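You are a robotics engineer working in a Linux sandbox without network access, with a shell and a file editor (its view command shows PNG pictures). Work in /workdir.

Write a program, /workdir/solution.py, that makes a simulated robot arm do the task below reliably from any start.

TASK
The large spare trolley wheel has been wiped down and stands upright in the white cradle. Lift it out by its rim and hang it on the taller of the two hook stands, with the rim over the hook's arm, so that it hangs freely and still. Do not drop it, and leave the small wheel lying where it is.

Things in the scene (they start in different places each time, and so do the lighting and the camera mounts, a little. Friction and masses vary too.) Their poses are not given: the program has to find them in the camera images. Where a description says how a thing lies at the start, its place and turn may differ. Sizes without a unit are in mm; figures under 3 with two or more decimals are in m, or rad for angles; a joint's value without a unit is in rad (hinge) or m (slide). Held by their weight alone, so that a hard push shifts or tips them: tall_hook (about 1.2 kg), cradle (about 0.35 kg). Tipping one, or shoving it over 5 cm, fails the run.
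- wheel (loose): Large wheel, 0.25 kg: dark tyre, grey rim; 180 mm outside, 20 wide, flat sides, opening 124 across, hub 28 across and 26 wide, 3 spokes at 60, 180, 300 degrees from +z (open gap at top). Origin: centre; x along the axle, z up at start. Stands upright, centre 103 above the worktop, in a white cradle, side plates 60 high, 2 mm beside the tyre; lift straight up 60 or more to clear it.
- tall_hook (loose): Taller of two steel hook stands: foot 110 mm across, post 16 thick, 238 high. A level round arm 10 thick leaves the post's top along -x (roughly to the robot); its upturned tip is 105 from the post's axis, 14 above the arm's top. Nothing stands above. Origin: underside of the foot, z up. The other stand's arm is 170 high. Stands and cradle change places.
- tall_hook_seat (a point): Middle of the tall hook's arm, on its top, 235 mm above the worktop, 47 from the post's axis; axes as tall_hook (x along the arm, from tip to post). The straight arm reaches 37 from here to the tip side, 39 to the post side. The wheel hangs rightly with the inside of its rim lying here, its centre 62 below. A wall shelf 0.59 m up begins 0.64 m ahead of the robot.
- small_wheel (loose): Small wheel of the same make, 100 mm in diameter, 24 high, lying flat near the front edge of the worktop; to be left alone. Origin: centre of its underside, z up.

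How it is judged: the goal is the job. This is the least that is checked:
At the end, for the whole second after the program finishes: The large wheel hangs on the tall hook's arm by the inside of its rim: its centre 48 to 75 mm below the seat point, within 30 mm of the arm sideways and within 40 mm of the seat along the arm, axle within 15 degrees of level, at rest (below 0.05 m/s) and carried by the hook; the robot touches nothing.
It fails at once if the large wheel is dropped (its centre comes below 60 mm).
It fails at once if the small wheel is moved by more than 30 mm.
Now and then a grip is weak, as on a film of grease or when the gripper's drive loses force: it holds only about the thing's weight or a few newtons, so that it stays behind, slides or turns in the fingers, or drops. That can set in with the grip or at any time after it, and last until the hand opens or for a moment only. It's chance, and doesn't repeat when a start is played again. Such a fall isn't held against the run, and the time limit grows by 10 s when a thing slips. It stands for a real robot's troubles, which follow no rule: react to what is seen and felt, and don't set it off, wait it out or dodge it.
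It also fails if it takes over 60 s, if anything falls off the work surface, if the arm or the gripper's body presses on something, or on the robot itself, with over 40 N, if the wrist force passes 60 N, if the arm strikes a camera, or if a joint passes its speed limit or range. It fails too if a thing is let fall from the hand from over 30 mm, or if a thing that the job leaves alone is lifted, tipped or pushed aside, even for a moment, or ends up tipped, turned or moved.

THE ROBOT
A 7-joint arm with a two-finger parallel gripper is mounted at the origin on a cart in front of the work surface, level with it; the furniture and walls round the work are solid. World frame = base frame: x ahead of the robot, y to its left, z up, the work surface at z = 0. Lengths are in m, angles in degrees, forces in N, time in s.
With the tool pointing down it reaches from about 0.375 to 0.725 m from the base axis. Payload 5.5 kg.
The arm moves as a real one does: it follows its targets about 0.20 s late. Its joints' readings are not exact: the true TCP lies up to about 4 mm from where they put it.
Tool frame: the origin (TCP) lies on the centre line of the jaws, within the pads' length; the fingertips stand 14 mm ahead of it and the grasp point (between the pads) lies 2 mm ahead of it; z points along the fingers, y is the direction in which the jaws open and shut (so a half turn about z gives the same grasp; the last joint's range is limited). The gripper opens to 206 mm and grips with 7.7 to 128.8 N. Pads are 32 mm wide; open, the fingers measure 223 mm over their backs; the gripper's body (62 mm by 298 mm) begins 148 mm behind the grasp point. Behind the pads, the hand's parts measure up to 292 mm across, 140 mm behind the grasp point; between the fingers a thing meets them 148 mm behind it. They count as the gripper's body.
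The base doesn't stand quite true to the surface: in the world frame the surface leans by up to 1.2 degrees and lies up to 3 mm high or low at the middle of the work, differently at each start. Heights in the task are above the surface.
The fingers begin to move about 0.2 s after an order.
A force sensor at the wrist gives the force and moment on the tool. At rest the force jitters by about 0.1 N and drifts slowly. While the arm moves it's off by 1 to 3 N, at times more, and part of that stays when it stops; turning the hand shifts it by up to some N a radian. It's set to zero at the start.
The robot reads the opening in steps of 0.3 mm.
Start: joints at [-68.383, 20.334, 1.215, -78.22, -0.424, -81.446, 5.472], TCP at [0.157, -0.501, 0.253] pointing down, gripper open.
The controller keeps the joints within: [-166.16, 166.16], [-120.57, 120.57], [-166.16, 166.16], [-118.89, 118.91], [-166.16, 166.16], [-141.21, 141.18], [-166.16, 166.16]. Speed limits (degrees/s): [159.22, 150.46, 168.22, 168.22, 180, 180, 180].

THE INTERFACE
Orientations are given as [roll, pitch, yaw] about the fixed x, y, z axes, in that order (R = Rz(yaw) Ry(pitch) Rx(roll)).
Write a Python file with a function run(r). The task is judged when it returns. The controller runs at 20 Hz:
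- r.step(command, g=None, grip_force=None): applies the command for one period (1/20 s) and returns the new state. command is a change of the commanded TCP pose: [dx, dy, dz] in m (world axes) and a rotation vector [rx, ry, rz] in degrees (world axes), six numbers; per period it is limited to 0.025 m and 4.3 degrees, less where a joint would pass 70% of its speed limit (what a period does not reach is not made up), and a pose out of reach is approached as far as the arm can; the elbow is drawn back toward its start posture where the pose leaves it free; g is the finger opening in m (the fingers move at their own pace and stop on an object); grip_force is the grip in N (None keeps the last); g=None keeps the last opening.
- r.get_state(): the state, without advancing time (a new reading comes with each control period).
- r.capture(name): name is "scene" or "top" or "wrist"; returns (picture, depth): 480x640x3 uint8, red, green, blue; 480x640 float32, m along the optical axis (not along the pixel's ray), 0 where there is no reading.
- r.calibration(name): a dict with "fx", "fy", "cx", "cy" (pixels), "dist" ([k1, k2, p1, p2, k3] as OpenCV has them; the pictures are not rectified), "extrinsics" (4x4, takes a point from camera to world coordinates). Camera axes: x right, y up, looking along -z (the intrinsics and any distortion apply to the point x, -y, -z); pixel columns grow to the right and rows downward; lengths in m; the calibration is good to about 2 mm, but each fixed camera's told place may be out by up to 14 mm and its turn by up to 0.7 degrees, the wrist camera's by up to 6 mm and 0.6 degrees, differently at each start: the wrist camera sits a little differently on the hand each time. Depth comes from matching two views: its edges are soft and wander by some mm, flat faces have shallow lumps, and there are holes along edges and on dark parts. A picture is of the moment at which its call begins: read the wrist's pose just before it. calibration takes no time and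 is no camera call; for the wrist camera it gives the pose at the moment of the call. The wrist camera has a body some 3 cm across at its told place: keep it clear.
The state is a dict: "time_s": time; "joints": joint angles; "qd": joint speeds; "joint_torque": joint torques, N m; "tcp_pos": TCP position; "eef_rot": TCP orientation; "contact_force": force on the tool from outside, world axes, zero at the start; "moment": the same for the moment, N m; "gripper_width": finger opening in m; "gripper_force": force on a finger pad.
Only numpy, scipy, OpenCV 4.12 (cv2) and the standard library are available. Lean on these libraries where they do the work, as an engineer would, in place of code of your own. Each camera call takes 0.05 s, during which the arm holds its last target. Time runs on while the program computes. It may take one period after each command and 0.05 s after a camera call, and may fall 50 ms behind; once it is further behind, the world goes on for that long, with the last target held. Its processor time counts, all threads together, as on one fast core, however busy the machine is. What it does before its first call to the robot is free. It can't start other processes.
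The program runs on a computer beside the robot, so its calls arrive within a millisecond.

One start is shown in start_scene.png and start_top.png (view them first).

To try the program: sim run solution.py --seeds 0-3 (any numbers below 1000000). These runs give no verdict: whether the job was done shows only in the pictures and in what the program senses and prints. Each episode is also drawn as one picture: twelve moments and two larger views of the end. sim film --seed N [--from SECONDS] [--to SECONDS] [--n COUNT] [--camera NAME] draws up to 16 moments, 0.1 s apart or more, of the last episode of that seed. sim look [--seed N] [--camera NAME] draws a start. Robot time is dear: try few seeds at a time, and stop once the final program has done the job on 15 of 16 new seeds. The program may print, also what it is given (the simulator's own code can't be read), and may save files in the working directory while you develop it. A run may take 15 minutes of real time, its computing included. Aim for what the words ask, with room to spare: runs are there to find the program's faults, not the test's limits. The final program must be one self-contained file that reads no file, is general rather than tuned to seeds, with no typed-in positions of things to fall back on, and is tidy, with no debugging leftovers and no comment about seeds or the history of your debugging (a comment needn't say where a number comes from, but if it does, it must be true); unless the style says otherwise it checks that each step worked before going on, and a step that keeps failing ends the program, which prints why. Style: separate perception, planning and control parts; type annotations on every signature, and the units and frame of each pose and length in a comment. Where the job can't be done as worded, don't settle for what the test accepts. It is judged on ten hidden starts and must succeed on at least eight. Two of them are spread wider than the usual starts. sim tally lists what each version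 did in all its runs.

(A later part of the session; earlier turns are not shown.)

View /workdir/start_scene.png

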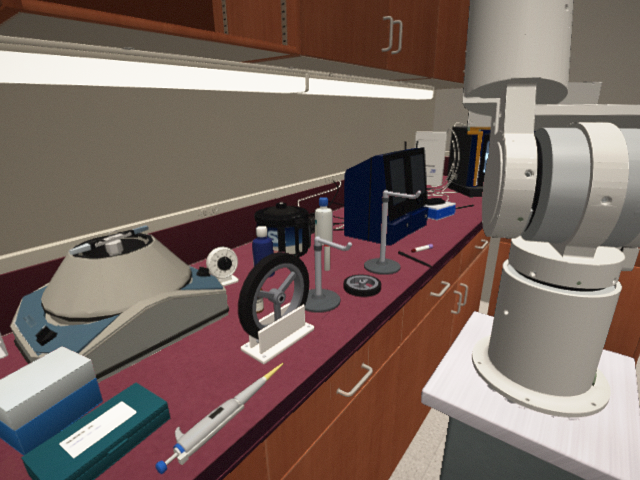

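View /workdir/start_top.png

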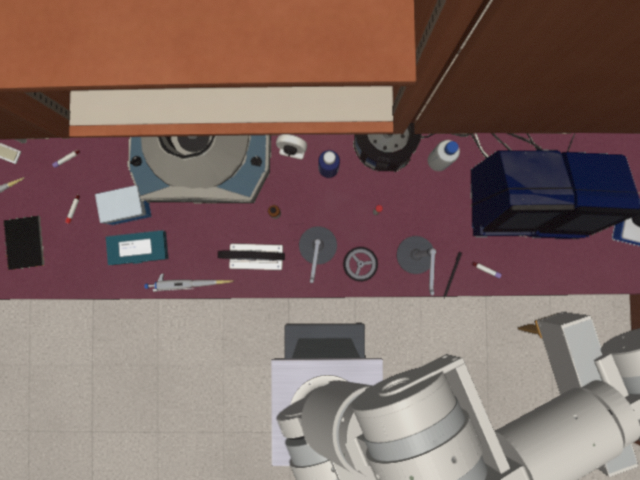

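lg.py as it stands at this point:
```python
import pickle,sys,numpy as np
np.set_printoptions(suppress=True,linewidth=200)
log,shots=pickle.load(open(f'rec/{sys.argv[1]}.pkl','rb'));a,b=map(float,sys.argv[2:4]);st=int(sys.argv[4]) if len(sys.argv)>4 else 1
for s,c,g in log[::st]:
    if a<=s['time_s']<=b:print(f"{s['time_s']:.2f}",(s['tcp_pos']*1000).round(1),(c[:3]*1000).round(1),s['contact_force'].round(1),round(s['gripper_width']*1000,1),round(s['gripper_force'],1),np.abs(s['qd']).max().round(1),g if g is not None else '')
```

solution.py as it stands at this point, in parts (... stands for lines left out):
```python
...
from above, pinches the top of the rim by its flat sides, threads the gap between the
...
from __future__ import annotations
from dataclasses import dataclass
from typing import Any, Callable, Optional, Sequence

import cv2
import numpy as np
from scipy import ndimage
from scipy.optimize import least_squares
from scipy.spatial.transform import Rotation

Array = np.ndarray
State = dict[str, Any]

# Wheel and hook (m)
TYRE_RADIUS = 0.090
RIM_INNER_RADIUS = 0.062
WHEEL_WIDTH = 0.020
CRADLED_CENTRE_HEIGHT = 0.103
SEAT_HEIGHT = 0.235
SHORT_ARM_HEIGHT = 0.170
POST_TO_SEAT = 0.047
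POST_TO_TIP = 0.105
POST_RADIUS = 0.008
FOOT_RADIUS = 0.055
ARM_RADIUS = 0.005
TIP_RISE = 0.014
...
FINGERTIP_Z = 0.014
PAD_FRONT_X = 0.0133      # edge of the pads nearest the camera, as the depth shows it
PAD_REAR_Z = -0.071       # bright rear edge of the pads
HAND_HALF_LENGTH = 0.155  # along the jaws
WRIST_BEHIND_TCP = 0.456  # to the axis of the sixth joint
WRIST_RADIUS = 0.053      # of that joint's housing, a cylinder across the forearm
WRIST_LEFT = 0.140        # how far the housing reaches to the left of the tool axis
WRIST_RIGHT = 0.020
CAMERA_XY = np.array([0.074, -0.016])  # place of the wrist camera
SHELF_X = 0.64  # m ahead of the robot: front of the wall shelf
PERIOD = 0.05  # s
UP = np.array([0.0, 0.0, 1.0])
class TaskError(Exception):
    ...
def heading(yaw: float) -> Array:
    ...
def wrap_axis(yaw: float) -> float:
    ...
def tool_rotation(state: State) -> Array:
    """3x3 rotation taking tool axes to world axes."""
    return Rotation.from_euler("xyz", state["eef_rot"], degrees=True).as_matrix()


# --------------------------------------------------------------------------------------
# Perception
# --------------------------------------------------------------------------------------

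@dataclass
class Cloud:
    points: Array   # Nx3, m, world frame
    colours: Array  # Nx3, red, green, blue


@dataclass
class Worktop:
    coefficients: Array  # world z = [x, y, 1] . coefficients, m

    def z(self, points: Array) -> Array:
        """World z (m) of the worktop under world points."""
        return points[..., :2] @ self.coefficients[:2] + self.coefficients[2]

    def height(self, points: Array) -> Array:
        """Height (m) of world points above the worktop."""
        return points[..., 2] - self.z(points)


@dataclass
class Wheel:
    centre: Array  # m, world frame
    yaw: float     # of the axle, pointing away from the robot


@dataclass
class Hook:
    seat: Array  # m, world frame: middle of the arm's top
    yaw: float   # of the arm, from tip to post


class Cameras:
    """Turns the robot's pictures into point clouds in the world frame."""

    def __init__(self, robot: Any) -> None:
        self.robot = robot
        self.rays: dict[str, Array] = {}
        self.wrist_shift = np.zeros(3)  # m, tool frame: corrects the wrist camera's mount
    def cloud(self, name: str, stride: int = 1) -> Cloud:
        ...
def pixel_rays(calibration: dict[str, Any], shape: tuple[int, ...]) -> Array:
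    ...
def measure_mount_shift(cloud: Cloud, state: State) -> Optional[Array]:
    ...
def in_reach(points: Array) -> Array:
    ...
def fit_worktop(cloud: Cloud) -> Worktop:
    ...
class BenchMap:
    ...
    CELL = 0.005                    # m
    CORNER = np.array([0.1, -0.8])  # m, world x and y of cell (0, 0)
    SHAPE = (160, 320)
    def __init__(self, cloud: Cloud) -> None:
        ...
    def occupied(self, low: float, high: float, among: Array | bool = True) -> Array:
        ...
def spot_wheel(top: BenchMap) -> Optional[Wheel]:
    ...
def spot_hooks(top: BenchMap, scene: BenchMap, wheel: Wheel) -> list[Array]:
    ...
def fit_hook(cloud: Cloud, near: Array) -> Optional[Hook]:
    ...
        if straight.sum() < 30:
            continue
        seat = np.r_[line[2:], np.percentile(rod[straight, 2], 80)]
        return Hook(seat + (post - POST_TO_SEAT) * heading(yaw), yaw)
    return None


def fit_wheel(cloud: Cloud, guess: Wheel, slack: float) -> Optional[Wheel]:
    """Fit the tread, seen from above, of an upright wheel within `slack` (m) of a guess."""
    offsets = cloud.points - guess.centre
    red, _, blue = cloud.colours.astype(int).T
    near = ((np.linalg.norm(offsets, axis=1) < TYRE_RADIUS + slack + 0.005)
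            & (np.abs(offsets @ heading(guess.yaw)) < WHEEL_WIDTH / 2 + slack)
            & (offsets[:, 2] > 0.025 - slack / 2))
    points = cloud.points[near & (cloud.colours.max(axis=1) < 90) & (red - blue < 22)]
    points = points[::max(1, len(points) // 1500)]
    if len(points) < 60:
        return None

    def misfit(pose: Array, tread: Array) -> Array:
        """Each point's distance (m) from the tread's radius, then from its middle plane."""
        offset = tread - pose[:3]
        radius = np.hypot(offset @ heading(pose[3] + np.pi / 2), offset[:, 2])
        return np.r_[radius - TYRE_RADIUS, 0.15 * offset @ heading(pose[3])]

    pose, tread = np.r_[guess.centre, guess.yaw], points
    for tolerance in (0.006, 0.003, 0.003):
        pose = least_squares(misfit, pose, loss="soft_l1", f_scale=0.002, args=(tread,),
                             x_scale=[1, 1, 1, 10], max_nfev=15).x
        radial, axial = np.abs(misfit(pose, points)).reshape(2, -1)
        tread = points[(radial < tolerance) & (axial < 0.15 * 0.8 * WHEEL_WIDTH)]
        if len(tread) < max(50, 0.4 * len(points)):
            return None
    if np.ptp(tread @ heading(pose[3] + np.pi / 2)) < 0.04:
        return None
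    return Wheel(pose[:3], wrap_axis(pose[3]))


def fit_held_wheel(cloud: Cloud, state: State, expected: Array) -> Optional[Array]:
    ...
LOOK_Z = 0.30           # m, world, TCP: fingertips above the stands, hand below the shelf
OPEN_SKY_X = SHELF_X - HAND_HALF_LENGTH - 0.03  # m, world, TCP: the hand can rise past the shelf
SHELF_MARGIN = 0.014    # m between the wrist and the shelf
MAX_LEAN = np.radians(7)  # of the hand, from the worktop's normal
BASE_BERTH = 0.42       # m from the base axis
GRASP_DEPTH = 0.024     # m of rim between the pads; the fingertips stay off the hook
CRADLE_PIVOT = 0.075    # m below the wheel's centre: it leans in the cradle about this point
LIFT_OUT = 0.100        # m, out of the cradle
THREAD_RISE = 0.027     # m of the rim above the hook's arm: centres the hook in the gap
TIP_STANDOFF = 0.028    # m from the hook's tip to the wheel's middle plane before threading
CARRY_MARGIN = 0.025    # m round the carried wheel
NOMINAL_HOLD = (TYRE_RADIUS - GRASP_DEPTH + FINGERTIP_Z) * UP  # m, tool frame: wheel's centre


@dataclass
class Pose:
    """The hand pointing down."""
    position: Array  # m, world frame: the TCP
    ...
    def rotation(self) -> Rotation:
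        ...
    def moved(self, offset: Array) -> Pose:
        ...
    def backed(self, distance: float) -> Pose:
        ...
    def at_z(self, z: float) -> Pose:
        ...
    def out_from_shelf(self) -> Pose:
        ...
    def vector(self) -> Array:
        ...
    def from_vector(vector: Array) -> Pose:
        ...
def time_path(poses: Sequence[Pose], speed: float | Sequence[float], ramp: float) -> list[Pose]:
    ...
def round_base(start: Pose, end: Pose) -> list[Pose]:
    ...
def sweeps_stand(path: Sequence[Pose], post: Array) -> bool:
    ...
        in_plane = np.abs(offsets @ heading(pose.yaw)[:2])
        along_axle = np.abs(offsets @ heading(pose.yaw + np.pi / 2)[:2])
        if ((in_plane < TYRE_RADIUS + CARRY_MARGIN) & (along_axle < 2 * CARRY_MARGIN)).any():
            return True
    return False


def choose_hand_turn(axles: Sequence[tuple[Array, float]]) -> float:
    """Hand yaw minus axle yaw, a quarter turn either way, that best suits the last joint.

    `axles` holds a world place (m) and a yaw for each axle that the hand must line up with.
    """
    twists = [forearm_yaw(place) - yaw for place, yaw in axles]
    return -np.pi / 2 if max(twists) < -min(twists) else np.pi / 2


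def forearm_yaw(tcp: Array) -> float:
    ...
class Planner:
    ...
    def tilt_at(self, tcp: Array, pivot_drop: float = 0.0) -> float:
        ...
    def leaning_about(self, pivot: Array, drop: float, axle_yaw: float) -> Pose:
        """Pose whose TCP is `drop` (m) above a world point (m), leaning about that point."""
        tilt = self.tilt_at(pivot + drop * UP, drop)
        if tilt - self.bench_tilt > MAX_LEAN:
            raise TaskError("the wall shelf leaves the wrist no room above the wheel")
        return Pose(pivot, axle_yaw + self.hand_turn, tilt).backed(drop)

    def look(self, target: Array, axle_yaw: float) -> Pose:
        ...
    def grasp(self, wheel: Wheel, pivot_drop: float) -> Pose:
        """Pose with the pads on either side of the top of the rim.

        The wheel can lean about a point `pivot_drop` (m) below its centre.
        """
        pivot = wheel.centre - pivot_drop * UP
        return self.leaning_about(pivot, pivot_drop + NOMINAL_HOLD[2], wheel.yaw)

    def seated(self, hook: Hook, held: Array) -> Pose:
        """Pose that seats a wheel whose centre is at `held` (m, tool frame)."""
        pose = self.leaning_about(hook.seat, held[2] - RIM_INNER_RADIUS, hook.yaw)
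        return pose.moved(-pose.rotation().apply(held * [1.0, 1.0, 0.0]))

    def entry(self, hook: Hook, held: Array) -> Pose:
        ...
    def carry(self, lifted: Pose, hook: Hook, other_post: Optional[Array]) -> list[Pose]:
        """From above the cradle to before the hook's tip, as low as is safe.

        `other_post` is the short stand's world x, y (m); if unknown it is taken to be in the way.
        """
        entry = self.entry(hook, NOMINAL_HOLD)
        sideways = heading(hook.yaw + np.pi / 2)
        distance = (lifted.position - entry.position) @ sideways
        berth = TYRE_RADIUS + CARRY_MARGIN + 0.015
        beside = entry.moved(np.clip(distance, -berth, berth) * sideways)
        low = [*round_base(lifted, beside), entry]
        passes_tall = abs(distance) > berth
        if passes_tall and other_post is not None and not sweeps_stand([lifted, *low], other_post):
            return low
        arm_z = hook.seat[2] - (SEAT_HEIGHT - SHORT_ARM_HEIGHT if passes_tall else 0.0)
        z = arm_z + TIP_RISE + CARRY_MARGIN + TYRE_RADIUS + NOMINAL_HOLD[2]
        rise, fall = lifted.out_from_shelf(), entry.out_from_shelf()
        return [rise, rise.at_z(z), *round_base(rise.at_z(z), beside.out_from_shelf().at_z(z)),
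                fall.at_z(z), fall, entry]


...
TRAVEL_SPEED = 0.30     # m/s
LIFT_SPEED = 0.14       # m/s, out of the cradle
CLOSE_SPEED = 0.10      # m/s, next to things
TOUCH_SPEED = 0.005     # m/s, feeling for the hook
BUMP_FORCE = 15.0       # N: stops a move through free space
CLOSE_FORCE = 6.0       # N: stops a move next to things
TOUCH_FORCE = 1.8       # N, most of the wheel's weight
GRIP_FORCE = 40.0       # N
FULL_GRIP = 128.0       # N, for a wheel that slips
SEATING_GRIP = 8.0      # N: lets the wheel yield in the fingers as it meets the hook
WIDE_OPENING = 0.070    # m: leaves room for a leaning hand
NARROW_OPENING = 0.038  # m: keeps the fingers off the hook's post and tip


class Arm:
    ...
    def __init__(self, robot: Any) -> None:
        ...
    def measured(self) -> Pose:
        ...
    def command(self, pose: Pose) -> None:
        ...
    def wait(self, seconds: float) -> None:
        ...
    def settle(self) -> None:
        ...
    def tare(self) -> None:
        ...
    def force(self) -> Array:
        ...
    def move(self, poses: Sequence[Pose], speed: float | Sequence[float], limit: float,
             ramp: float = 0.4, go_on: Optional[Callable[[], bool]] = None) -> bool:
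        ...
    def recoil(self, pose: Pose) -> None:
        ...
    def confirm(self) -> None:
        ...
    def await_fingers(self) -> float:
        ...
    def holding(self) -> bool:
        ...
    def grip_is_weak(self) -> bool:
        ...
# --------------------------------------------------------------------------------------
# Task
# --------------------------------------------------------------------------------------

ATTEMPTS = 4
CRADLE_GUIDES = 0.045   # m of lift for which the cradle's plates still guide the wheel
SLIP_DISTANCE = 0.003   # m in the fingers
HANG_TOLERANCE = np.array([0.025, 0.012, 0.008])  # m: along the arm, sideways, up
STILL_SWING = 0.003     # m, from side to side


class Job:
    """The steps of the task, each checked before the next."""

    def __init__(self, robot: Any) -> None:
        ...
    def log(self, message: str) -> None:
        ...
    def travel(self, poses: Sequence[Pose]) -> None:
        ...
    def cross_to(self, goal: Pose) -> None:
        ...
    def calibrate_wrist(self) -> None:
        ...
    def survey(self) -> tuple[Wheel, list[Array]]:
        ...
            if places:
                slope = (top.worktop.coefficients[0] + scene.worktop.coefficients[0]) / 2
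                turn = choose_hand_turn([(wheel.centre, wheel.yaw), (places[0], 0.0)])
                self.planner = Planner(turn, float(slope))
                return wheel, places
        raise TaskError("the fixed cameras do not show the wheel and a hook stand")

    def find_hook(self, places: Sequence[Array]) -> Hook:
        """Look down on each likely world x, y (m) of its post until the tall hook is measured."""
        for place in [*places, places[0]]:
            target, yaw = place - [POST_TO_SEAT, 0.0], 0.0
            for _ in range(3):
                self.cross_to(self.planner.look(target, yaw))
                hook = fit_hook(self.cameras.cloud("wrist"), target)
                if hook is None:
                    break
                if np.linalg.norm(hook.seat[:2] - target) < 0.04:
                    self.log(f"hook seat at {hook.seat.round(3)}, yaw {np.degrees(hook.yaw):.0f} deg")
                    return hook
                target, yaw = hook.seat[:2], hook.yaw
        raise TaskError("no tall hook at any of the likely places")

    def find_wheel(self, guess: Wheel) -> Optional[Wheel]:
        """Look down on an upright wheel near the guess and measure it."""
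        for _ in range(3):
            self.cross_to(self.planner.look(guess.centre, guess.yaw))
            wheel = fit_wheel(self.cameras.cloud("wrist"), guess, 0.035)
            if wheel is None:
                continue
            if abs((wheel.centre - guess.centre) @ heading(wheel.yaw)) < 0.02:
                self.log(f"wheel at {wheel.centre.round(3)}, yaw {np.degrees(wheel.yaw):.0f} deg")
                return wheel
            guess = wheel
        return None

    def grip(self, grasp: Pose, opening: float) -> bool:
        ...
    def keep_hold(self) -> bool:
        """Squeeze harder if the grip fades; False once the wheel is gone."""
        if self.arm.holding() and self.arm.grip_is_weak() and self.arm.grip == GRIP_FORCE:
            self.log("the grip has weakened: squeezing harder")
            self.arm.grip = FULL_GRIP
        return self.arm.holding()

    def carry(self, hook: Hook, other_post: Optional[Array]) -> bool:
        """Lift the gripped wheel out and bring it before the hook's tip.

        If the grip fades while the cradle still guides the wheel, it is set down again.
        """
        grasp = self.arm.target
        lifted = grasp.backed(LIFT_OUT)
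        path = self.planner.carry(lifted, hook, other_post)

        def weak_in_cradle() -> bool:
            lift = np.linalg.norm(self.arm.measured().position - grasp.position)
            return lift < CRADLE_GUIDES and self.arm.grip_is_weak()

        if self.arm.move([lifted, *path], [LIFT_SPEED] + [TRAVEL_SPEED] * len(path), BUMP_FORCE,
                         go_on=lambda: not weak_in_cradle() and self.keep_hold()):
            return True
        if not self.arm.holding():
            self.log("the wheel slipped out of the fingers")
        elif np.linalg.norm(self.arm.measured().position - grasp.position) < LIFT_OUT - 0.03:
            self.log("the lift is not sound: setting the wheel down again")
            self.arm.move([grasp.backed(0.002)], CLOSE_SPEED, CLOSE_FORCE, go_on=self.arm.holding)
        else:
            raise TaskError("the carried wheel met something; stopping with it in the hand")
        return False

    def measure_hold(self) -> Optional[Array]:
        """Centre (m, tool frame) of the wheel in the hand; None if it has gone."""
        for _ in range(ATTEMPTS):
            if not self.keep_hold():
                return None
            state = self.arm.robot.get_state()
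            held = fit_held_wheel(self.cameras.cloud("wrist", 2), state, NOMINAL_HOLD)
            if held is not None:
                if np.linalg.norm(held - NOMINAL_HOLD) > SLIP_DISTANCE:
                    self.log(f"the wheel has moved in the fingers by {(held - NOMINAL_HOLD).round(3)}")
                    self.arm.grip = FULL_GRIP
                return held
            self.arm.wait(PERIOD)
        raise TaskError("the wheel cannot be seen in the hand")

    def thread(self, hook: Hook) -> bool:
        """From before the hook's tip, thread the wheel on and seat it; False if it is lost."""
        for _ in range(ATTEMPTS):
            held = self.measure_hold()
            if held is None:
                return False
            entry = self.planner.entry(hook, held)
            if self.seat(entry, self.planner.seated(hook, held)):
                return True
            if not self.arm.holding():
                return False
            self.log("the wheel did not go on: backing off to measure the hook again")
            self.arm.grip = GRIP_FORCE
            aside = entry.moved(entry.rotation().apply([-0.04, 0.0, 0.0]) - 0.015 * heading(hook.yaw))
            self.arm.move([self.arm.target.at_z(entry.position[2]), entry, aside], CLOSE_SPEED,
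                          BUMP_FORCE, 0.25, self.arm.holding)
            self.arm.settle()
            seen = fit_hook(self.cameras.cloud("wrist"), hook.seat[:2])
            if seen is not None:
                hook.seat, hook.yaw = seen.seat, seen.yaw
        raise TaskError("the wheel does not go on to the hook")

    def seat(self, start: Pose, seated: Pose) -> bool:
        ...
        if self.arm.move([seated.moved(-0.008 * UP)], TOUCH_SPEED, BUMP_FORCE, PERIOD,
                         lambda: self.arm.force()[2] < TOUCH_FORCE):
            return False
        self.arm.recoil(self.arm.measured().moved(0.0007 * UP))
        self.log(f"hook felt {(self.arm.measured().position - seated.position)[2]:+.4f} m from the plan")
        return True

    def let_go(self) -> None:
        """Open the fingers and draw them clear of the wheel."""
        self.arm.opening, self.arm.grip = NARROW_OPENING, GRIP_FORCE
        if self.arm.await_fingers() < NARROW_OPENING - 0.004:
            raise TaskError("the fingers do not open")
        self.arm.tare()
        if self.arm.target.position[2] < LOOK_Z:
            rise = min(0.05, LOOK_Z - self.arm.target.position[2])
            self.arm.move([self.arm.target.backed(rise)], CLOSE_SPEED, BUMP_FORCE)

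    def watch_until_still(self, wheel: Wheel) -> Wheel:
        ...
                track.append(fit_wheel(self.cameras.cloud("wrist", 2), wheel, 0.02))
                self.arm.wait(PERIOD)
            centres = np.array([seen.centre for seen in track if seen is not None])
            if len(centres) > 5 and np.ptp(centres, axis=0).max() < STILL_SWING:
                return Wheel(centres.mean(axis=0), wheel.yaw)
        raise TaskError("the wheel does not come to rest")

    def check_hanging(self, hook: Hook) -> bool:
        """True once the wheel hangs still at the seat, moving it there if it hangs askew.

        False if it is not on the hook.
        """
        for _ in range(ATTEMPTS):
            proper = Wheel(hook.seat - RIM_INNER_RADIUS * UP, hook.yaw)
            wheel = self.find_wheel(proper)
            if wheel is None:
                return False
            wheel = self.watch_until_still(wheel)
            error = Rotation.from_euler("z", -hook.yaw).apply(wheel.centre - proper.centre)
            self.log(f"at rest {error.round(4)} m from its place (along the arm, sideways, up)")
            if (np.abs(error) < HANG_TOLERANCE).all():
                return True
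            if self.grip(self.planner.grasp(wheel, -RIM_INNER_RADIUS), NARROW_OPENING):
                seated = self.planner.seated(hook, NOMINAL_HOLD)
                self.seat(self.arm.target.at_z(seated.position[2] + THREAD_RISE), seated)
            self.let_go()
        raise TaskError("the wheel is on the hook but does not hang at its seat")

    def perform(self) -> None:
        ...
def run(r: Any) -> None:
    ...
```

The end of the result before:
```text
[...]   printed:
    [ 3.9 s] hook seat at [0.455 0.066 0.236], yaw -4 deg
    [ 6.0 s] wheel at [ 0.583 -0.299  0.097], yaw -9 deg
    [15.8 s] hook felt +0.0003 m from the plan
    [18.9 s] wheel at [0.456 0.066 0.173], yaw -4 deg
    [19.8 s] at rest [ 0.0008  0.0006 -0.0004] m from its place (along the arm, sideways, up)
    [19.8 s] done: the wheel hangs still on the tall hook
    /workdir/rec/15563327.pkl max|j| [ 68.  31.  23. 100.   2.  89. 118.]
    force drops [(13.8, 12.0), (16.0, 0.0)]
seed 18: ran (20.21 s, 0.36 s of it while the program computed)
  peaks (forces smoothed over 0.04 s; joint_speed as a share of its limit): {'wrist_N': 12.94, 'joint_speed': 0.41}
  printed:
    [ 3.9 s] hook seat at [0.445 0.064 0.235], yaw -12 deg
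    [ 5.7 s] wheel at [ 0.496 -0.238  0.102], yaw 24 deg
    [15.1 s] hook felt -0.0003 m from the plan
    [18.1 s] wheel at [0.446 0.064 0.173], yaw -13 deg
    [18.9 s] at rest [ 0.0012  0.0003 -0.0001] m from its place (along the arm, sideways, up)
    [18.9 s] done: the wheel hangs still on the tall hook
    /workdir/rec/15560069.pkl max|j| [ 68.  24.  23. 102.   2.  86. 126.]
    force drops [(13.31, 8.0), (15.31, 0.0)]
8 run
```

```bash
cd /workdir; python3 lg.py 15536143 9.5 11.3; echo; python3 lg.py 15538449 11.0 12.6; echo; python3 lg.py 15538449 13.5 15 2;python3 lg.py 15536721 8.6 10.3 2; sim film --seed 14 --from 11 --to 13 --n 8 --camera wrist
```

View /workdir/pics/film_29_14.png

```text
9.50 [503.1 -34.2 182.1] [0. 0. 0.] [3.5 0.4 5.2] 20.3 39.8 1.0 0.0
9.55 [503.  -34.2 182. ] [0. 0. 0.] [3.9 0.3 6.5] 20.3 39.9 1.0 0.0
9.60 [502.9 -34.2 182. ] [-0.   0.   0.9] [4.  0.3 6.1] 20.3 39.9 1.0 0.0
9.65 [502.9 -34.2 182.1] [-0.   0.   1.7] [3.7 0.  3.5] 20.3 39.9 0.9 0.0
9.70 [503.1 -34.2 182.2] [-0.   0.   2.6] [ 2.9 -0.4 -1.3] 20.3 39.8 0.9 0.0
9.75 [503.5 -34.2 182.5] [-0.1  0.   3.5] [ 1.  -0.  -3.4] 20.3 39.8 1.6 0.0
9.80 [504.4 -34.1 183.2] [-0.1  0.   4.4] [ 2.6  0.2 -3.9] 20.3 39.8 3.4 0.0
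9.85 [504.2 -34.1 184.6] [-0.1  0.   5.2] [ 1.7  0.2 -3.9] 20.3 39.8 8.9 0.0
9.90 [503.4 -34.1 186.6] [-0.1  0.   6.1] [ 1.4 -0.3 -4.8] 20.3 39.8 11.5 0.0
9.95 [503.1 -34.1 189.7] [-0.1  0.   7. ] [ 2.3  0.2 -3.7] 20.3 25.9 13.1 0.0
10.00 [503.2 -34.1 194.2] [ 0.   0.  -0.6] [ 2.4  0.3 -5.3] 19.8 40.0 15.3 0.0
10.05 [503.3 -34.1 200. ] [ 0.   0.  -1.2] [ 1.3 -0.7 -3.6] 19.8 40.0 15.1 0.0
10.10 [504.3 -34.1 205.6] [ 0.   0.  -1.9] [ 1.3  0.1 -2.5] 19.8 40.0 9.4 0.0
10.15 [505.8 -34.1 209.8] [ 0.   0.  -2.5] [-0.2  0.5 -1.7] 19.8 40.0 4.9 0.0
10.20 [506.5 -34.1 211.7] [ 0.1  0.  -3.1] [ 1.6  0.  -1.5] 19.8 40.0 1.5 0.0
10.25 [506.5 -34.1 211.9] [ 0.1  0.  -3.7] [ 2.3  0.1 -2.6] 19.8 40.0 0.9 0.0
10.30 [505.6 -34.1 211.3] [ 0.1  0.  -3.7] [ 1.8  0.1 -3. ] 19.8 40.0 3.4 0.0
10.35 [504.9 -34.2 209.9] [ 0.1  0.  -3.7] [ 0.9 -0.  -2.2] 19.8 40.0 7.6 0.0
10.40 [505.  -34.2 207.4] [ 0.1  0.  -3.1] [ 1.6  0.2 -1.6] 19.8 40.0 10.9 0.0
10.45 [504.7 -34.2 203.8] [ 0.   0.  -2.4] [ 1.7  0.2 -2.7] 19.8 40.0 10.7 0.0
10.50 [504.  -34.3 199.6] [ 0.   0.  -1.8] [ 1.3  0.2 -3.1] 19.8 40.0 9.6 0.0
10.55 [503.4 -34.3 195.4] [ 0.   0.  -1.2] [ 2.9 -0.2 -2.8] 19.8 40.0 9.4 0.0
10.60 [503.  -34.3 191.8] [ 0.   0.  -0.6] [ 2.6  0.  -3.4] 19.8 40.0 7.3 0.0
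10.65 [502.9 -34.2 188.9] [0. 0. 0.] [ 2.4  0.1 -3.7] 19.8 40.0 5.6 0.0
10.70 [503.3 -34.3 187.3] [0. 0. 0.] [ 0.7 -2.1 48. ] 19.8 40.0 3.2 0.0
10.75 [503.9 -34.6 187.1] [-0.7 -0.5  3. ] [-2.1  1.4 57.2] 19.8 40.0 1.3 0.0
10.80 [504.1 -34.7 187.1] [0. 0. 0.] [-0.7  2.8 49.3] 19.8 40.0 0.7 0.0
10.85 [504.1 -34.8 187.1] [0. 0. 0.] [-1.1  3.4 48.1] 19.8 40.0 0.4 0.0
10.90 [504.1 -34.8 187.2] [0. 0. 0.] [-1.3  3.7 45.4] 19.8 40.0 0.3 0.0
10.95 [504.2 -34.8 187.2] [0. 0. 0.] [-1.3  2.6 39.3] 19.8 40.0 0.5 0.0
11.00 [504.2 -34.8 187.3] [0. 0. 0.] [-1.2  2.4 35.4] 19.8 40.0 0.5 0.038
11.05 [504.2 -34.8 187.3] [0. 0. 0.] [-1.1  2.5 33.5] 19.8 40.0 0.5 0.038
11.10 [504.1 -34.8 187.3] [0. 0. 0.] [-1.1  2.5 31.9] 19.8 40.0 0.5 0.038
11.15 [504.1 -34.8 187.3] [0. 0. 0.] [-0.9  2.5 30.2] 19.8 40.0 0.5 0.038
11.20 [504.  -34.7 187.2] [0. 0. 0.] [ 3.9 -0.   2.1] 25.2 0.0 0.5 0.038
11.25 [503.8 -34.6 187. ] [0. 0. 0.] [1.5 0.2 0.3] 33.3 0.0 0.5 0.038
11.30 [503.7 -34.6 186.9] [0. 0. 0.] [ 1.2  0.1 -0.2] 36.3 0.0 0.5 0.038

11.02 [ 439.4 -184.8  284.7] [  1.2 -14.8   0. ] [-0.   1.4 -2.1] 20.3 40.0 49.9 0.0
11.07 [ 440.2 -200.   284.9] [  1.7 -14.8   0. ] [ 0.4  0.4 -1.4] 20.3 40.0 47.1 0.0
11.12 [ 441.9 -215.5  285.1] [  2.2 -14.8   0. ] [ 1.4  1.1 -1.7] 20.3 40.0 43.9 0.0
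11.17 [ 442.9 -231.2  285.4] [  2.6 -14.7   0. ] [ 1.1 -0.1 -1.6] 20.3 40.0 40.3 0.0
11.22 [ 443.2 -247.2  285.8] [  2.8 -14.7   0. ] [-0.5  0.2 -3. ] 20.3 40.0 37.9 0.0
11.27 [ 444. -263.  286.] [  2.4 -12.9   0. ] [-0.5 -0.8 -2.5] 20.3 40.0 37.5 0.0
11.32 [ 445.7 -278.3  286.3] [  2.1 -11.    0. ] [-0.3 -0.2 -1.7] 20.3 40.0 36.6 0.0
11.37 [ 448.2 -292.8  286.4] [ 1.7 -9.2  0. ] [-0.4 -0.2 -1.8] 20.3 40.0 34.7 0.0
11.42 [ 450.8 -306.5  286.4] [ 1.4 -7.3  0. ] [ 0.2 -0.1 -2.3] 20.3 40.0 32.8 0.0
11.47 [ 453.3 -319.   286.4] [ 1.  -5.5  0. ] [ 0.1 -1.2 -2.9] 20.3 40.0 30.1 0.0
11.52 [ 455.4 -330.   286.2] [ 0.7 -3.7  0. ] [-0.5 -1.7 -2.6] 20.3 40.0 26.2 0.0
11.57 [ 457.1 -339.1  286. ] [ 0.3 -1.8  0. ] [ 1.  -1.8 -2.6] 20.3 40.0 21.6 0.0
11.62 [ 458.5 -346.1  285.8] [0. 0. 0.] [ 1.1 -1.5 -2.6] 20.3 40.0 16.7 0.0
11.67 [ 459.7 -351.   285.5] [0. 0. 0.] [ 0.2 -1.8 -2.1] 20.3 40.0 12.0 0.0
11.72 [ 460.7 -353.6  284.9] [0. 0. 0.] [ 0.5 -1.7 -2.3] 20.3 40.0 8.1 0.0
11.77 [ 461.3 -354.3  284.1] [0. 0. 0.] [ 0.5 -0.8 -3. ] 20.3 40.0 6.2 0.0
11.87 [ 461.5 -354.4  283.1] [ 0.9 -0.  -0. ] [-0.1  0.4 -2.7] 20.3 40.0 4.6 0.0
11.92 [ 461.6 -354.5  283. ] [ 1.8  0.2 -0. ] [ 0.   0.3 -1.9] 20.6 20.4 3.6 0.0
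11.97 [ 461.7 -354.5  282.8] [ 2.8  0.4 -0. ] [-0.5 -1.  -2.6] 19.2 135.5 3.4 0.0
12.02 [ 461.9 -354.6  282.6] [ 3.8  0.6 -0. ] [-0.6  0.  -2.3] 19.2 135.6 3.9 0.0
12.07 [ 462.7 -354.7  282.4] [ 4.8  0.7 -0. ] [-1.2 -0.1 -2.9] 19.2 135.6 4.9 0.0
12.12 [ 464.6 -354.8  282.2] [4.9 0.9 0. ] [-1.3  0.2 -2.7] 19.2 135.6 6.1 0.0
12.17 [ 467.7 -354.8  282.2] [4.9 0.9 0. ] [-1.3  0.3 -2.9] 19.2 135.6 8.6 0.0
12.22 [ 471.7 -354.7  282.2] [4.9 0.9 0. ] [-0.4  0.4 -3. ] 19.2 135.6 10.5 0.0
12.27 [ 475.9 -354.7  282.1] [4.9 0.9 0. ] [-7.3  2.2  1.6] 19.2 136.9 11.6 0.0
12.32 [ 478.4 -354.6  282. ] [-18.7  -3.6   0.9] [-16.    6.   11.2] 19.2 138.5 11.2 0.0
12.37 [ 480.4 -354.4  281.8] [0. 0. 0.] [-20.7   7.4  16.9] 19.2 140.6 6.9 0.0
12.42 [ 481.2 -354.2  281.7] [0. 0. 0.] [-22.6   7.6  17.5] 19.2 141.2 2.0 0.0
12.47 [ 480.  -354.3  281.3] [0. 0. 0.] [-14.4   2.7  10.6] 19.2 138.9 4.5 0.0
12.52 [ 477.8 -354.4  280.7] [0. 0. 0.] [-5.7 -0.6  0.7] 19.2 136.6 5.6 0.0
12.57 [ 476.5 -354.5  280.2] [-0.8 -0.1 -0.2] [-3.4  0.4 -1.7] 19.8 44.7 4.8 0.0

13.57 [ 438.9 -322.3  281.6] [0. 0. 0.] [-0.   0.  -2.8] 19.8 43.6 0.9 0.0
13.77 [ 439.3 -321.4  281. ] [ 0.5 -0.9  0.1] [-0.2 -0.1 -2.8] 19.2 132.4 2.3 0.0
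13.87 [ 440.  -320.3  280.8] [ 1.5 -2.6  0.3] [ 0.4  0.2 -2.6] 19.2 132.3 2.0 0.0
13.97 [ 440.1 -321.8  281.1] [ 2.4 -4.3  0.5] [-0.7  1.2 -3.1] 19.2 132.3 4.4 0.0
14.07 [ 443.  -327.5  283.3] [ 2.4 -4.3  0.5] [-0.   1.8 -2.7] 19.2 132.3 14.1 0.0
14.17 [ 447.6 -335.8  285.1] [ 2.8 -3.7  0.4] [ 0.1 -0.1 -2.6] 19.2 132.3 19.4 0.0
14.27 [ 453.1 -345.   285.2] [ 3.8 -1.6  0.2] [ 0.6  0.2 -2.2] 19.2 132.3 18.4 0.0
14.37 [ 458.1 -352.1  284.6] [4.7 0.5 0. ] [-0.  -0.5 -3.2] 19.2 132.4 15.6 0.0
14.47 [ 464.6 -355.4  284.3] [4.9 0.9 0. ] [-1.3 -0.9 -2.9] 19.2 132.4 13.1 0.0
14.57 [ 472.4 -356.2  284.6] [4.9 0.9 0. ] [-0.9 -1.  -3.5] 19.2 132.3 11.9 0.0
14.67 [ 479.  -355.8  284.8] [4.9 0.9 0. ] [-14.    0.    2.5] 19.2 134.5 11.6 0.0
14.77 [ 484.  -354.9  284.8] [-1.  -0.3  0. ] [-25.2   4.1  16.7] 19.5 139.3 7.8 0.0
14.87 [ 483.5 -355.   284.5] [0. 0. 0.] [-22.1   3.7  17.7] 19.2 137.9 3.8 0.0
14.97 [ 479.5 -355.   283.3] [0. 0. 0.] [-6.9  0.8  2.1] 19.2 133.4 4.5 0.0
8.62 [ 431.6 -155.1  179.9] [0. 0. 0.] [-0.5 -0.   0.2] 29.8 0.0 0.2 0.0
8.72 [ 431.6 -155.1  179.8] [0. 0. 0.] [-0.4 -0.1  1.1] 20.1 40.0 0.3 0.0
8.82 [ 431.5 -155.2  179.8] [0. 0. 0.] [-0.2  0.1  0.8] 20.1 40.0 0.2 0.0
8.93 [ 431.5 -155.1  179.8] [-0.   0.   0.1] [-0.6 -0.2 -0.4] 20.6 8.0 0.4 0.0
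9.03 [ 431.5 -155.   179.8] [-0.   0.   0.1] [-0.6 -0.4 -0.1] 20.6 6.8 0.1 0.0
9.12 [ 431.4 -155.   179.8] [-0.   0.   0.1] [-0.6 -0.3 -0.3] 20.6 6.8 0.1 0.0
9.22 [ 431.4 -155.1  179.8] [-0.   0.   0.1] [-0.5 -0.2 -0.3] 20.6 6.8 0.2 0.0
9.32 [ 431.4 -155.1  179.9] [0. 0. 0.] [-0.2 -0.1 -0.6] 20.6 6.8 0.4 0.0
9.43 [ 431.  -155.   180.2] [0. 0. 0.] [-0.7  0.2 -0.5] 20.6 6.8 1.2 0.0
9.53 [ 431.4 -155.1  180.8] [0. 0. 0.] [-0.5  0.  -0.7] 20.6 6.8 0.7 0.038
9.62 [ 431.6 -155.2  181.2] [0. 0. 0.] [-0.5  0.1 -0.5] 20.6 6.8 0.3 0.038
9.72 [ 431.5 -155.   181.2] [0. 0. 0.] [-0.5  0.3  0.3] 26.0 0.0 0.4 0.038
9.82 [ 431.4 -155.   181.3] [0. 0. 0.] [-0.6  0.3  0.2] 36.6 0.0 0.1 0.038
9.93 [ 431.4 -155.   181.4] [0. 0. 0.] [-0.8  0.2  0.3] 37.9 0.0 0.2 0.038
10.03 [ 431.5 -155.   181.4] [0. 0. 0.] [-0.7  0.2  0.3] 37.9 0.0 0.1 0.038
10.12 [ 431.5 -155.1  181.5] [0. 0. 0.] [-0.7  0.3  0.3] 37.9 0.0 0.2 0.038
10.22 [ 431.5 -155.1  181.5] [0. 0. 0.] [-0.6  0.2  0.4] 37.9 0.0 0.1 0.038
picture: /workdir/pics/part_3_14.png
```

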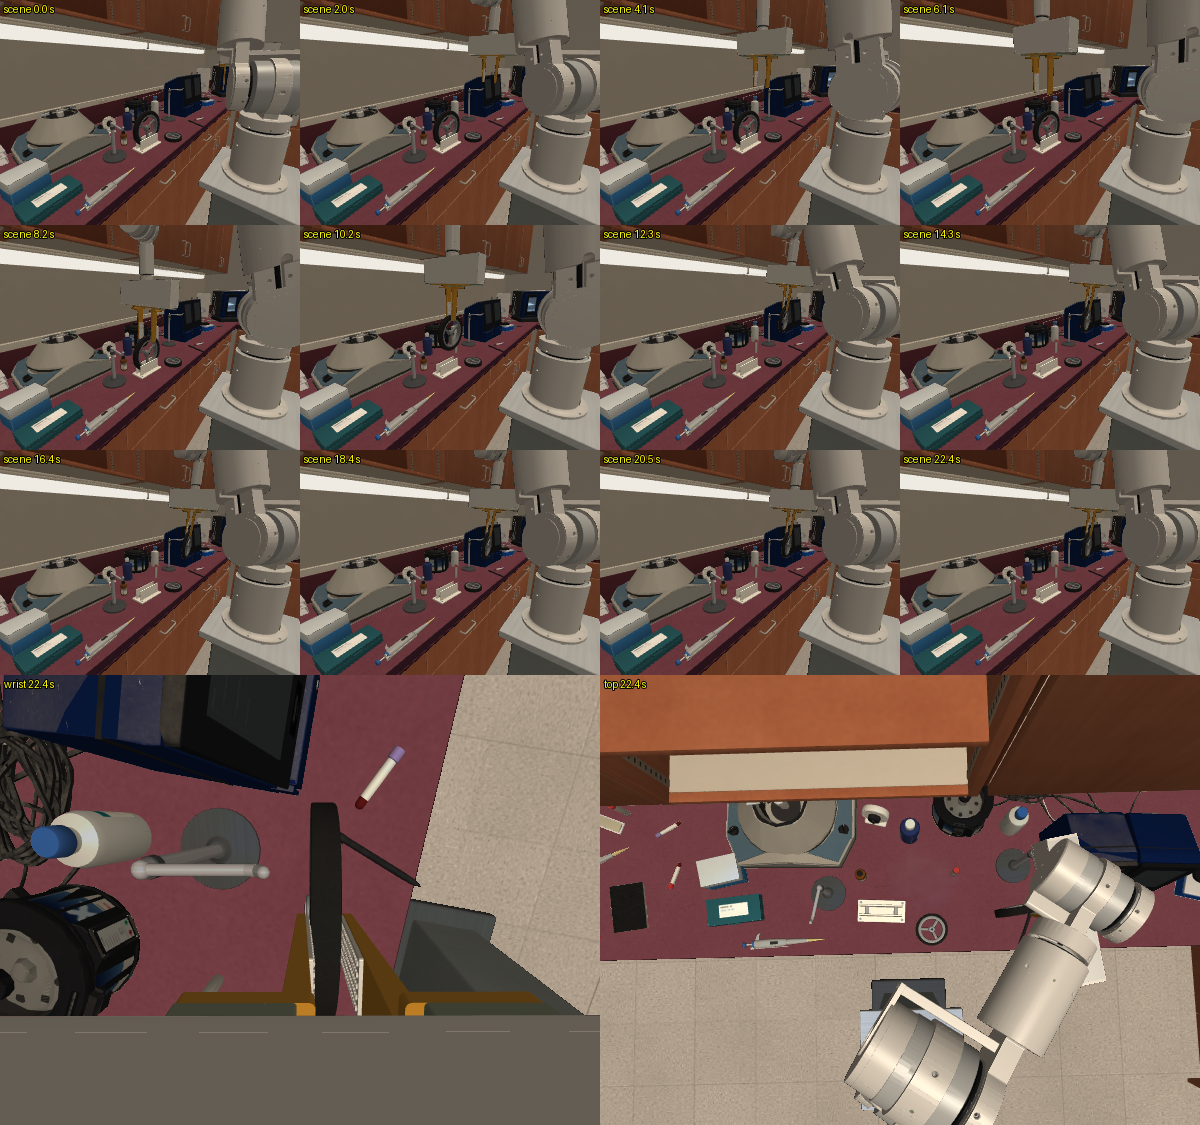

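```bash
cd /workdir; python3 - <<'E'
s=open('solution.py').read()
def between(a,b,new):
    global s
    i=s.index(a);j=s.index(b,i);s=s[:i]+new+s[j:]
def rep(a,b):
    global s
    assert s.count(a)==1,a
    s=s.replace(a,b)
rep('''    yaw: float   # of the arm, from tip to post
''','''    yaw: float   # of the arm, from tip to post


@dataclass
class Site:
    """What the wheel has to be carried past and hung on."""
    hook: Hook
    obstacles: Array             # Nx3, m, world frame: other things seen beside the hook
    other_post: Optional[Array]  # m, world x and y of the short stand, if it was found
''')
rep('''def fit_wheel(''','''def obstacles_beside(cloud: Cloud, hook: Hook, cradled: Wheel) -> Array:
    """World points (m) on things, other than the wheel, that the wheel could meet at the hook."""
    offsets = cloud.points - hook.seat
    sideways = np.abs(offsets @ heading(hook.yaw + np.pi / 2))
    near = ((sideways > 0.03) & (sideways < 0.15) & (np.abs(offsets @ heading(hook.yaw)) < 0.14)
            & (offsets[:, 2] > -0.17) & (offsets[:, 2] < 0.02))
    points = cloud.points[near]
    points = points[wheel_distances(cradled, points) > 0.03]
    if len(points) == 0:
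        return points
    # Stray depth readings hang alone in the air; real surfaces have close neighbours.
    spacing = KDTree(points).query(points, k=[8])[0][:, 0]
    return points[spacing < 0.004]


def wheel_distances(wheel: Wheel, points: Array) -> Array:
    """Distance (m) of world points from the wheel as a solid disc; negative inside it."""
    offsets = points - wheel.centre
    radial = np.hypot(offsets @ heading(wheel.yaw + np.pi / 2), offsets[:, 2]) - TYRE_RADIUS
    axial = np.abs(offsets @ heading(wheel.yaw)) - WHEEL_WIDTH / 2
    return np.maximum(radial, axial)


def fit_wheel(''')
rep("from scipy.spatial.transform","from scipy.spatial import KDTree\nfrom scipy.spatial.transform")
rep('''def choose_hand_turn''','''def clearance(wheels: Sequence[Wheel], obstacles: Array) -> float:
    """Least room (m) between the wheel, in any of its poses, and world obstacle points (m)."""
    if len(obstacles) < 20:
        return np.inf
    return min(float(np.partition(wheel_distances(wheel, obstacles), 10)[10]) for wheel in wheels)


def hanging_wheel(hook: Hook, shift: float = 0.0, twist: float = 0.0) -> Wheel:
    """The wheel at the hook's seat, shifted to the left (m) and twisted about the vertical."""
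    inner = RIM_INNER_RADIUS - ARM_RADIUS
    drop = ARM_RADIUS + np.sqrt(inner ** 2 - shift ** 2)
    return Wheel(hook.seat - drop * UP + shift * heading(hook.yaw + np.pi / 2), hook.yaw + twist)


def threading_wheels(hook: Hook, shift: float) -> list[Wheel]:
    """The wheel from before the hook's tip to above its seat, shifted to the left (m)."""
    above = hanging_wheel(hook).centre + THREAD_RISE * UP + shift * heading(hook.yaw + np.pi / 2)
    standoff = POST_TO_TIP - POST_TO_SEAT + TIP_STANDOFF
    return [Wheel(above - back * heading(hook.yaw), hook.yaw) for back in np.linspace(standoff, 0, 6)]


@dataclass
class Hanging:
    """The wheel's poses as it goes on to the hook."""
    entry: Wheel   # before the tip
    above: Wheel   # threaded, above the seat
    seated: Wheel


def plan_hanging(site: Site) -> Hanging:
    """Thread and seat the wheel squarely, or as nearly so as things beside the hook allow."""
    def best(options: Sequence[list[Wheel]], wanted: float) -> list[Wheel]:
        """The first option with the wanted room (m), or else the roomiest."""
        return max(options, key=lambda wheels: min(wanted, clearance(wheels, site.obstacles)))

    def both_ways(limit: float, count: int) -> list[float]:
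        """Values from zero out to plus and minus the limit, the smallest first."""
        return sorted(np.linspace(-limit, limit, 2 * count + 1), key=abs)

    threading = best([threading_wheels(site.hook, shift) for shift in both_ways(MAX_SHIFT, 6)],
                     THREAD_ROOM)
    seated = best([[hanging_wheel(site.hook, shift, twist)] for shift in both_ways(MAX_SHIFT / 2, 3)
                   for twist in both_ways(MAX_TWIST, 5)], HANG_ROOM)
    return Hanging(threading[0], threading[-1], seated[0])


def choose_hand_turn''')
rep("NOMINAL_HOLD = (","""THREAD_ROOM = 0.007     # m wanted beside the wheel as it is threaded
HANG_ROOM = 0.003       # m wanted beside the hanging wheel
MAX_SHIFT = 0.024       # m sideways at which the hook still passes between rim and spoke
MAX_TWIST = np.radians(25)  # of the hanging wheel from the hook's arm
NOMINAL_HOLD = (""")
between('    def seated(','        sideways = heading','''    def hold(self, wheel: Wheel, held: Array) -> Pose:
        """Pose that puts a wheel whose centre is at `held` (m, tool frame) in the given pose."""
        rim = wheel.centre + RIM_INNER_RADIUS * UP
        pose = self.leaning_about(rim, held[2] - RIM_INNER_RADIUS, wheel.yaw)
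        return pose.moved(-pose.rotation().apply(held * [1.0, 1.0, 0.0]))

    def carry(self, lifted: Pose, entry: Pose, site: Site) -> list[Pose]:
        """From above the cradle to `entry`, before the hook's tip, as low as is safe.

        If the short stand was not found, it is taken to be in the way.
        """
        hook, other_post = site.hook, site.other_post
''')
between('    def find_hook','    def find_wheel','''    def find_site(self, places: Sequence[Array], cradled: Wheel) -> Site:
        """Look down on each likely world x, y (m) of its post until the tall hook is measured."""
        for place in [*places, places[0]]:
            target, yaw = place - [POST_TO_SEAT, 0.0], 0.0
            for _ in range(3):
                self.cross_to(self.planner.look(target, yaw))
                cloud = self.cameras.cloud("wrist")
                hook = fit_hook(cloud, target)
                if hook is None:
                    break
                if np.linalg.norm(hook.seat[:2] - target) < 0.04:
                    self.log(f"hook seat at {hook.seat.round(3)}, yaw {np.degrees(hook.yaw):.0f} deg")
                    others = [post for post in places[:2]
                              if np.linalg.norm(post - hook.seat[:2]) > 2 * FOOT_RADIUS]
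                    return Site(hook, obstacles_beside(cloud, hook, cradled), next(iter(others), None))
                target, yaw = hook.seat[:2], hook.yaw
        raise TaskError("no tall hook at any of the likely places")

''')
between('    def carry(self, hook','    def measure_hold','''    def carry(self, site: Site, plan: Hanging) -> bool:
        """Lift the gripped wheel out and bring it before the hook's tip.

        If the grip fades while the cradle still guides the wheel, it is set down again.
        """
        grasp = self.arm.target
        lifted = grasp.backed(LIFT_OUT)
        path = self.planner.carry(lifted, self.planner.hold(plan.entry, NOMINAL_HOLD), site)

        def lift() -> float:
            """Distance (m) of the hand from the grasp."""
            return float(np.linalg.norm(self.arm.measured().position - grasp.position))

        def sound() -> bool:
            """Whether to carry on."""
            return not self.arm.grip_is_weak() if lift() < CRADLE_GUIDES else self.keep_hold()

        if self.arm.move([lifted, *path], [LIFT_SPEED] + [TRAVEL_SPEED] * len(path), BUMP_FORCE,
                         go_on=lambda: self.arm.holding() and sound()):
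            return True
        if not self.arm.holding():
            self.log("the wheel slipped out of the fingers")
        elif lift() < LIFT_OUT - 0.03:
            self.log("the lift is not sound: setting the wheel down again")
            self.set_down(grasp)
        else:
            raise TaskError("the carried wheel met something; stopping with it in the hand")
        return False

    def set_down(self, grasp: Pose) -> None:
        """Lower the wheel back into the cradle, gently: it may have slid down in the fingers."""
        if np.linalg.norm(self.arm.target.position - grasp.position) > GRASP_DEPTH:
            self.arm.move([grasp.backed(GRASP_DEPTH)], CLOSE_SPEED / 2, CLOSE_FORCE,
                          go_on=self.arm.holding)
        self.arm.grip = SEATING_GRIP
        self.arm.wait(0.25)
        if self.arm.holding():
            self.arm.move([grasp], 4 * TOUCH_SPEED, CLOSE_FORCE, go_on=self.arm.holding)

''')
between('    def thread(','    def let_go','''    def thread(self, site: Site, plan: Hanging) -> bool:
        """From before the hook's tip, thread the wheel on and seat it; False if it is lost."""
        for _ in range(ATTEMPTS):
            held = self.measure_hold()
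            if held is None:
                return False
            entry = self.planner.hold(plan.entry, held)
            if self.seat([entry, self.planner.hold(plan.above, held)],
                         self.planner.hold(plan.seated, held)):
                return True
            if not self.arm.holding():
                return False
            self.log("the wheel did not go on: backing off to measure the hook again")
            self.arm.grip = GRIP_FORCE
            back = entry.moved(-0.015 * heading(site.hook.yaw))
            aside = back.moved(back.rotation().apply([-0.04, 0.0, 0.0]))
            self.arm.move([self.arm.target.at_z(entry.position[2]), back, aside], CLOSE_SPEED,
                          BUMP_FORCE, 0.25, self.arm.holding)
            self.arm.settle()
            site.hook = fit_hook(self.cameras.cloud("wrist"), site.hook.seat[:2]) or site.hook
            plan = plan_hanging(site)
            self.arm.move([back], CLOSE_SPEED, BUMP_FORCE, 0.25, self.arm.holding)
        raise TaskError("the wheel does not go on to the hook")

    def seat(self, approach: Sequence[Pose], seated: Pose) -> bool:
        """Follow the approach along the arm and lower the wheel; True once the hook is felt."""
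        self.arm.rest_force = np.array(self.arm.state["contact_force"])
        if not self.arm.move([*approach, seated.moved(0.004 * UP)], CLOSE_SPEED, CLOSE_FORCE,
                             0.25, self.keep_hold):
            short = np.linalg.norm(self.arm.measured().position - seated.position)
            return short < 0.012 and self.arm.holding()
        self.arm.grip = SEATING_GRIP
        self.arm.confirm()
        self.arm.tare()
        if self.arm.move([seated.moved(-0.008 * UP)], TOUCH_SPEED, BUMP_FORCE, PERIOD,
                         lambda: self.arm.force()[2] < TOUCH_FORCE):
            return False
        self.arm.recoil(self.arm.measured().moved(0.0007 * UP))
        self.log("the hook bears the wheel")
        return True

''')
between('    def check_hanging','def run(','''    def check_hanging(self, site: Site) -> bool:
        """True once the wheel hangs still at the seat, moving it there if it hangs elsewhere.

        False if it is not on the hook.
        """
        plan, proper = plan_hanging(site), hanging_wheel(site.hook)
        for _ in range(ATTEMPTS):
            wheel = self.find_wheel(Wheel(proper.centre, plan.seated.yaw))
            if wheel is None:
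                return False
            wheel = self.watch_until_still(wheel)
            error = Rotation.from_euler("z", -proper.yaw).apply(wheel.centre - proper.centre)
            self.log(f"at rest {error.round(4)} m from its place (along the arm, sideways, up)")
            if (np.abs(error) < HANG_TOLERANCE).all():
                return True
            if self.grip(self.planner.grasp(wheel, -RIM_INNER_RADIUS), NARROW_OPENING):
                above = self.planner.hold(plan.above, NOMINAL_HOLD)
                self.seat([self.arm.target.at_z(above.position[2]), above],
                          self.planner.hold(plan.seated, NOMINAL_HOLD))
            self.let_go()
        raise TaskError("the wheel is on the hook but does not hang at its seat")

    def perform(self) -> None:
        """Do the whole task."""
        self.calibrate_wrist()
        cradled, places = self.survey()
        self.arm.opening = WIDE_OPENING
        site = self.find_site(places, cradled)
        for _ in range(ATTEMPTS):
            plan = plan_hanging(site)
            cradled = self.find_wheel(cradled)
            if cradled is None:
                raise TaskError("the wheel is neither in its cradle nor on the hook")
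            at_hook = (self.grip(self.planner.grasp(cradled, CRADLE_PIVOT), WIDE_OPENING)
                       and self.carry(site, plan))
            if at_hook and not self.thread(site, plan):
                self.log("the wheel slipped out of the fingers at the hook")
            self.let_go()
            if at_hook and self.check_hanging(site):
                self.log("done: the wheel hangs still on the tall hook")
                return
        raise TaskError(f"the wheel could not be hung in {ATTEMPTS} attempts")


''')
rep("FULL_GRIP = 128.0","FULL_GRIP = 100.0")
rep("[0.025, 0.012, 0.008]","[0.025, 0.015, 0.008]")
rep('''        if tilt - self.bench_tilt > MAX_LEAN:
            raise TaskError("the wall shelf leaves the wrist no room above the wheel")
''','''        excess = tilt - self.bench_tilt - MAX_LEAN
        if excess * (WRIST_BEHIND_TCP + drop) > SHELF_MARGIN:
            raise TaskError("the wall shelf leaves the wrist no room above the wheel")
        tilt -= max(0.0, excess)
''')
open('solution.py','w').write(s)
E
cat > t2.py <<'E'
import pickle,glob,numpy as np,solution as S,time
np.set_printoptions(suppress=True,linewidth=200,precision=3)
class R:
    def __init__(s,sh):s.sh=sh
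    def get_state(s):return s.sh[1]
    def calibration(s,n):return s.sh[2]
    def capture(s,n):return s.sh[3:]
C=S.Cameras(None);sh_=[]
def cl(sh):C.robot=R(sh);return C.cloud(sh[0])
for f in sorted(glob.glob('rec/*.pkl')):
    log,shots=pickle.load(open(f,'rb'));C.wrist_shift=np.zeros(3)
    C.wrist_shift=S.measure_mount_shift(cl(shots[0]),shots[0][1]);sh_.append(C.wrist_shift)
    top,sc=S.BenchMap(cl(shots[1])),S.BenchMap(cl(shots[2]));w=S.spot_wheel(top);pl=S.spot_hooks(top,sc,w)
    c=cl(shots[3]);h=S.fit_hook(c,pl[0]-[.047,0]);t=time.time()
    ob=S.obstacles_beside(c,h,w);site=S.Site(h,ob,None);p=S.plan_hanging(site);t=time.time()-t
    side=S.heading(h.yaw+np.pi/2)
    P=c.points;q=P[np.linalg.norm(P[:,:2]-[.585,-.145],axis=1)<.025]
    print(f[4:12],h.seat,len(ob),'clr %.3f %.3f'%(S.clearance(S.threading_wheels(h,0),ob),S.clearance([S.hanging_wheel(h)],ob)),'shift %.3f %.3f twist %.0f'%((p.entry.centre-h.seat)@side,(p.seated.centre-h.seat)@side,np.degrees(p.seated.yaw-h.yaw)),'%.2fs'%t,np.percentile(q[:,2],98).round(3) if len(q)>100 else '')
print(np.mean(np.unique(np.round(sh_,3),axis=0),0)*1000)
E
OMP_NUM_THREADS=1 python3 t2.py
```

```text
15017516 [0.444 0.291 0.238] 667 clr 0.119 0.119 shift 0.000 0.000 twist 0 0.02s 
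15022127 [ 0.383 -0.252  0.236] 0 clr inf inf shift 0.000 0.000 twist 0 0.01s 0.088
15028068 [ 0.502 -0.035  0.231] 202 clr 0.073 0.073 shift 0.000 0.000 twist 0 0.01s 0.381
15120410 [ 0.359 -0.237  0.228] 0 clr inf inf shift -0.000 0.000 twist 0 0.01s 0.088
15123281 [0.477 0.28  0.237] 2988 clr 0.090 0.090 shift -0.000 0.000 twist 0 0.04s 
15132628 [0.461 0.249 0.236] 1547 clr 0.103 0.103 shift -0.000 0.000 twist 0 0.02s 
15136674 [ 0.531 -0.031  0.233] 939 clr 0.065 0.048 shift -0.000 0.000 twist 0 0.02s 0.088
15140067 [ 0.446 -0.023  0.237] 0 clr inf inf shift -0.000 0.000 twist 0 0.01s 0.092
15148978 [0.371 0.214 0.236] 0 clr inf inf shift 0.000 0.000 twist 0 0.01s 
15167926 [0.457 0.349 0.231] 1265 clr 0.112 0.112 shift -0.000 0.000 twist 0 0.02s 
15170923 [0.422 0.232 0.237] 0 clr inf inf shift 0.000 0.000 twist 0 0.01s 
15449774 [ 0.53  -0.031  0.233] 1092 clr 0.066 0.049 shift -0.000 0.000 twist 0 0.02s 0.088
15452788 [0.456 0.346 0.23 ] 997 clr 0.115 0.115 shift 0.000 0.000 twist 0 0.02s 
15488993 [ 0.443 -0.028  0.237] 0 clr inf inf shift -0.000 0.000 twist 0 0.01s 0.091
15528833 [0.465 0.255 0.234] 2764 clr 0.104 0.104 shift -0.000 0.000 twist 0 0.03s 
15536143 [0.428 0.2   0.232] 13 clr inf inf shift -0.000 0.000 twist 0 0.01s 
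15536721 [0.542 0.    0.231] 730 clr 0.076 0.060 shift -0.000 0.000 twist 0 0.01s 0.088
15538449 [ 0.547 -0.341  0.236] 12596 clr -0.010 -0.009 shift 0.024 0.004 twist 25 0.06s 0.102
15553376 [ 0.479 -0.     0.231] 255 clr 0.104 0.104 shift -0.000 0.000 twist 0 0.01s 0.083
15557508 [0.424 0.258 0.235] 0 clr inf inf shift -0.000 0.000 twist 0 0.01s 
15560069 [0.445 0.064 0.235] 197 clr 0.090 0.090 shift -0.000 0.000 twist 0 0.01s 
15563327 [0.455 0.066 0.236] 229 clr 0.091 0.091 shift -0.000 0.000 twist 0 0.01s 
[0.368 0.421 1.421]
```

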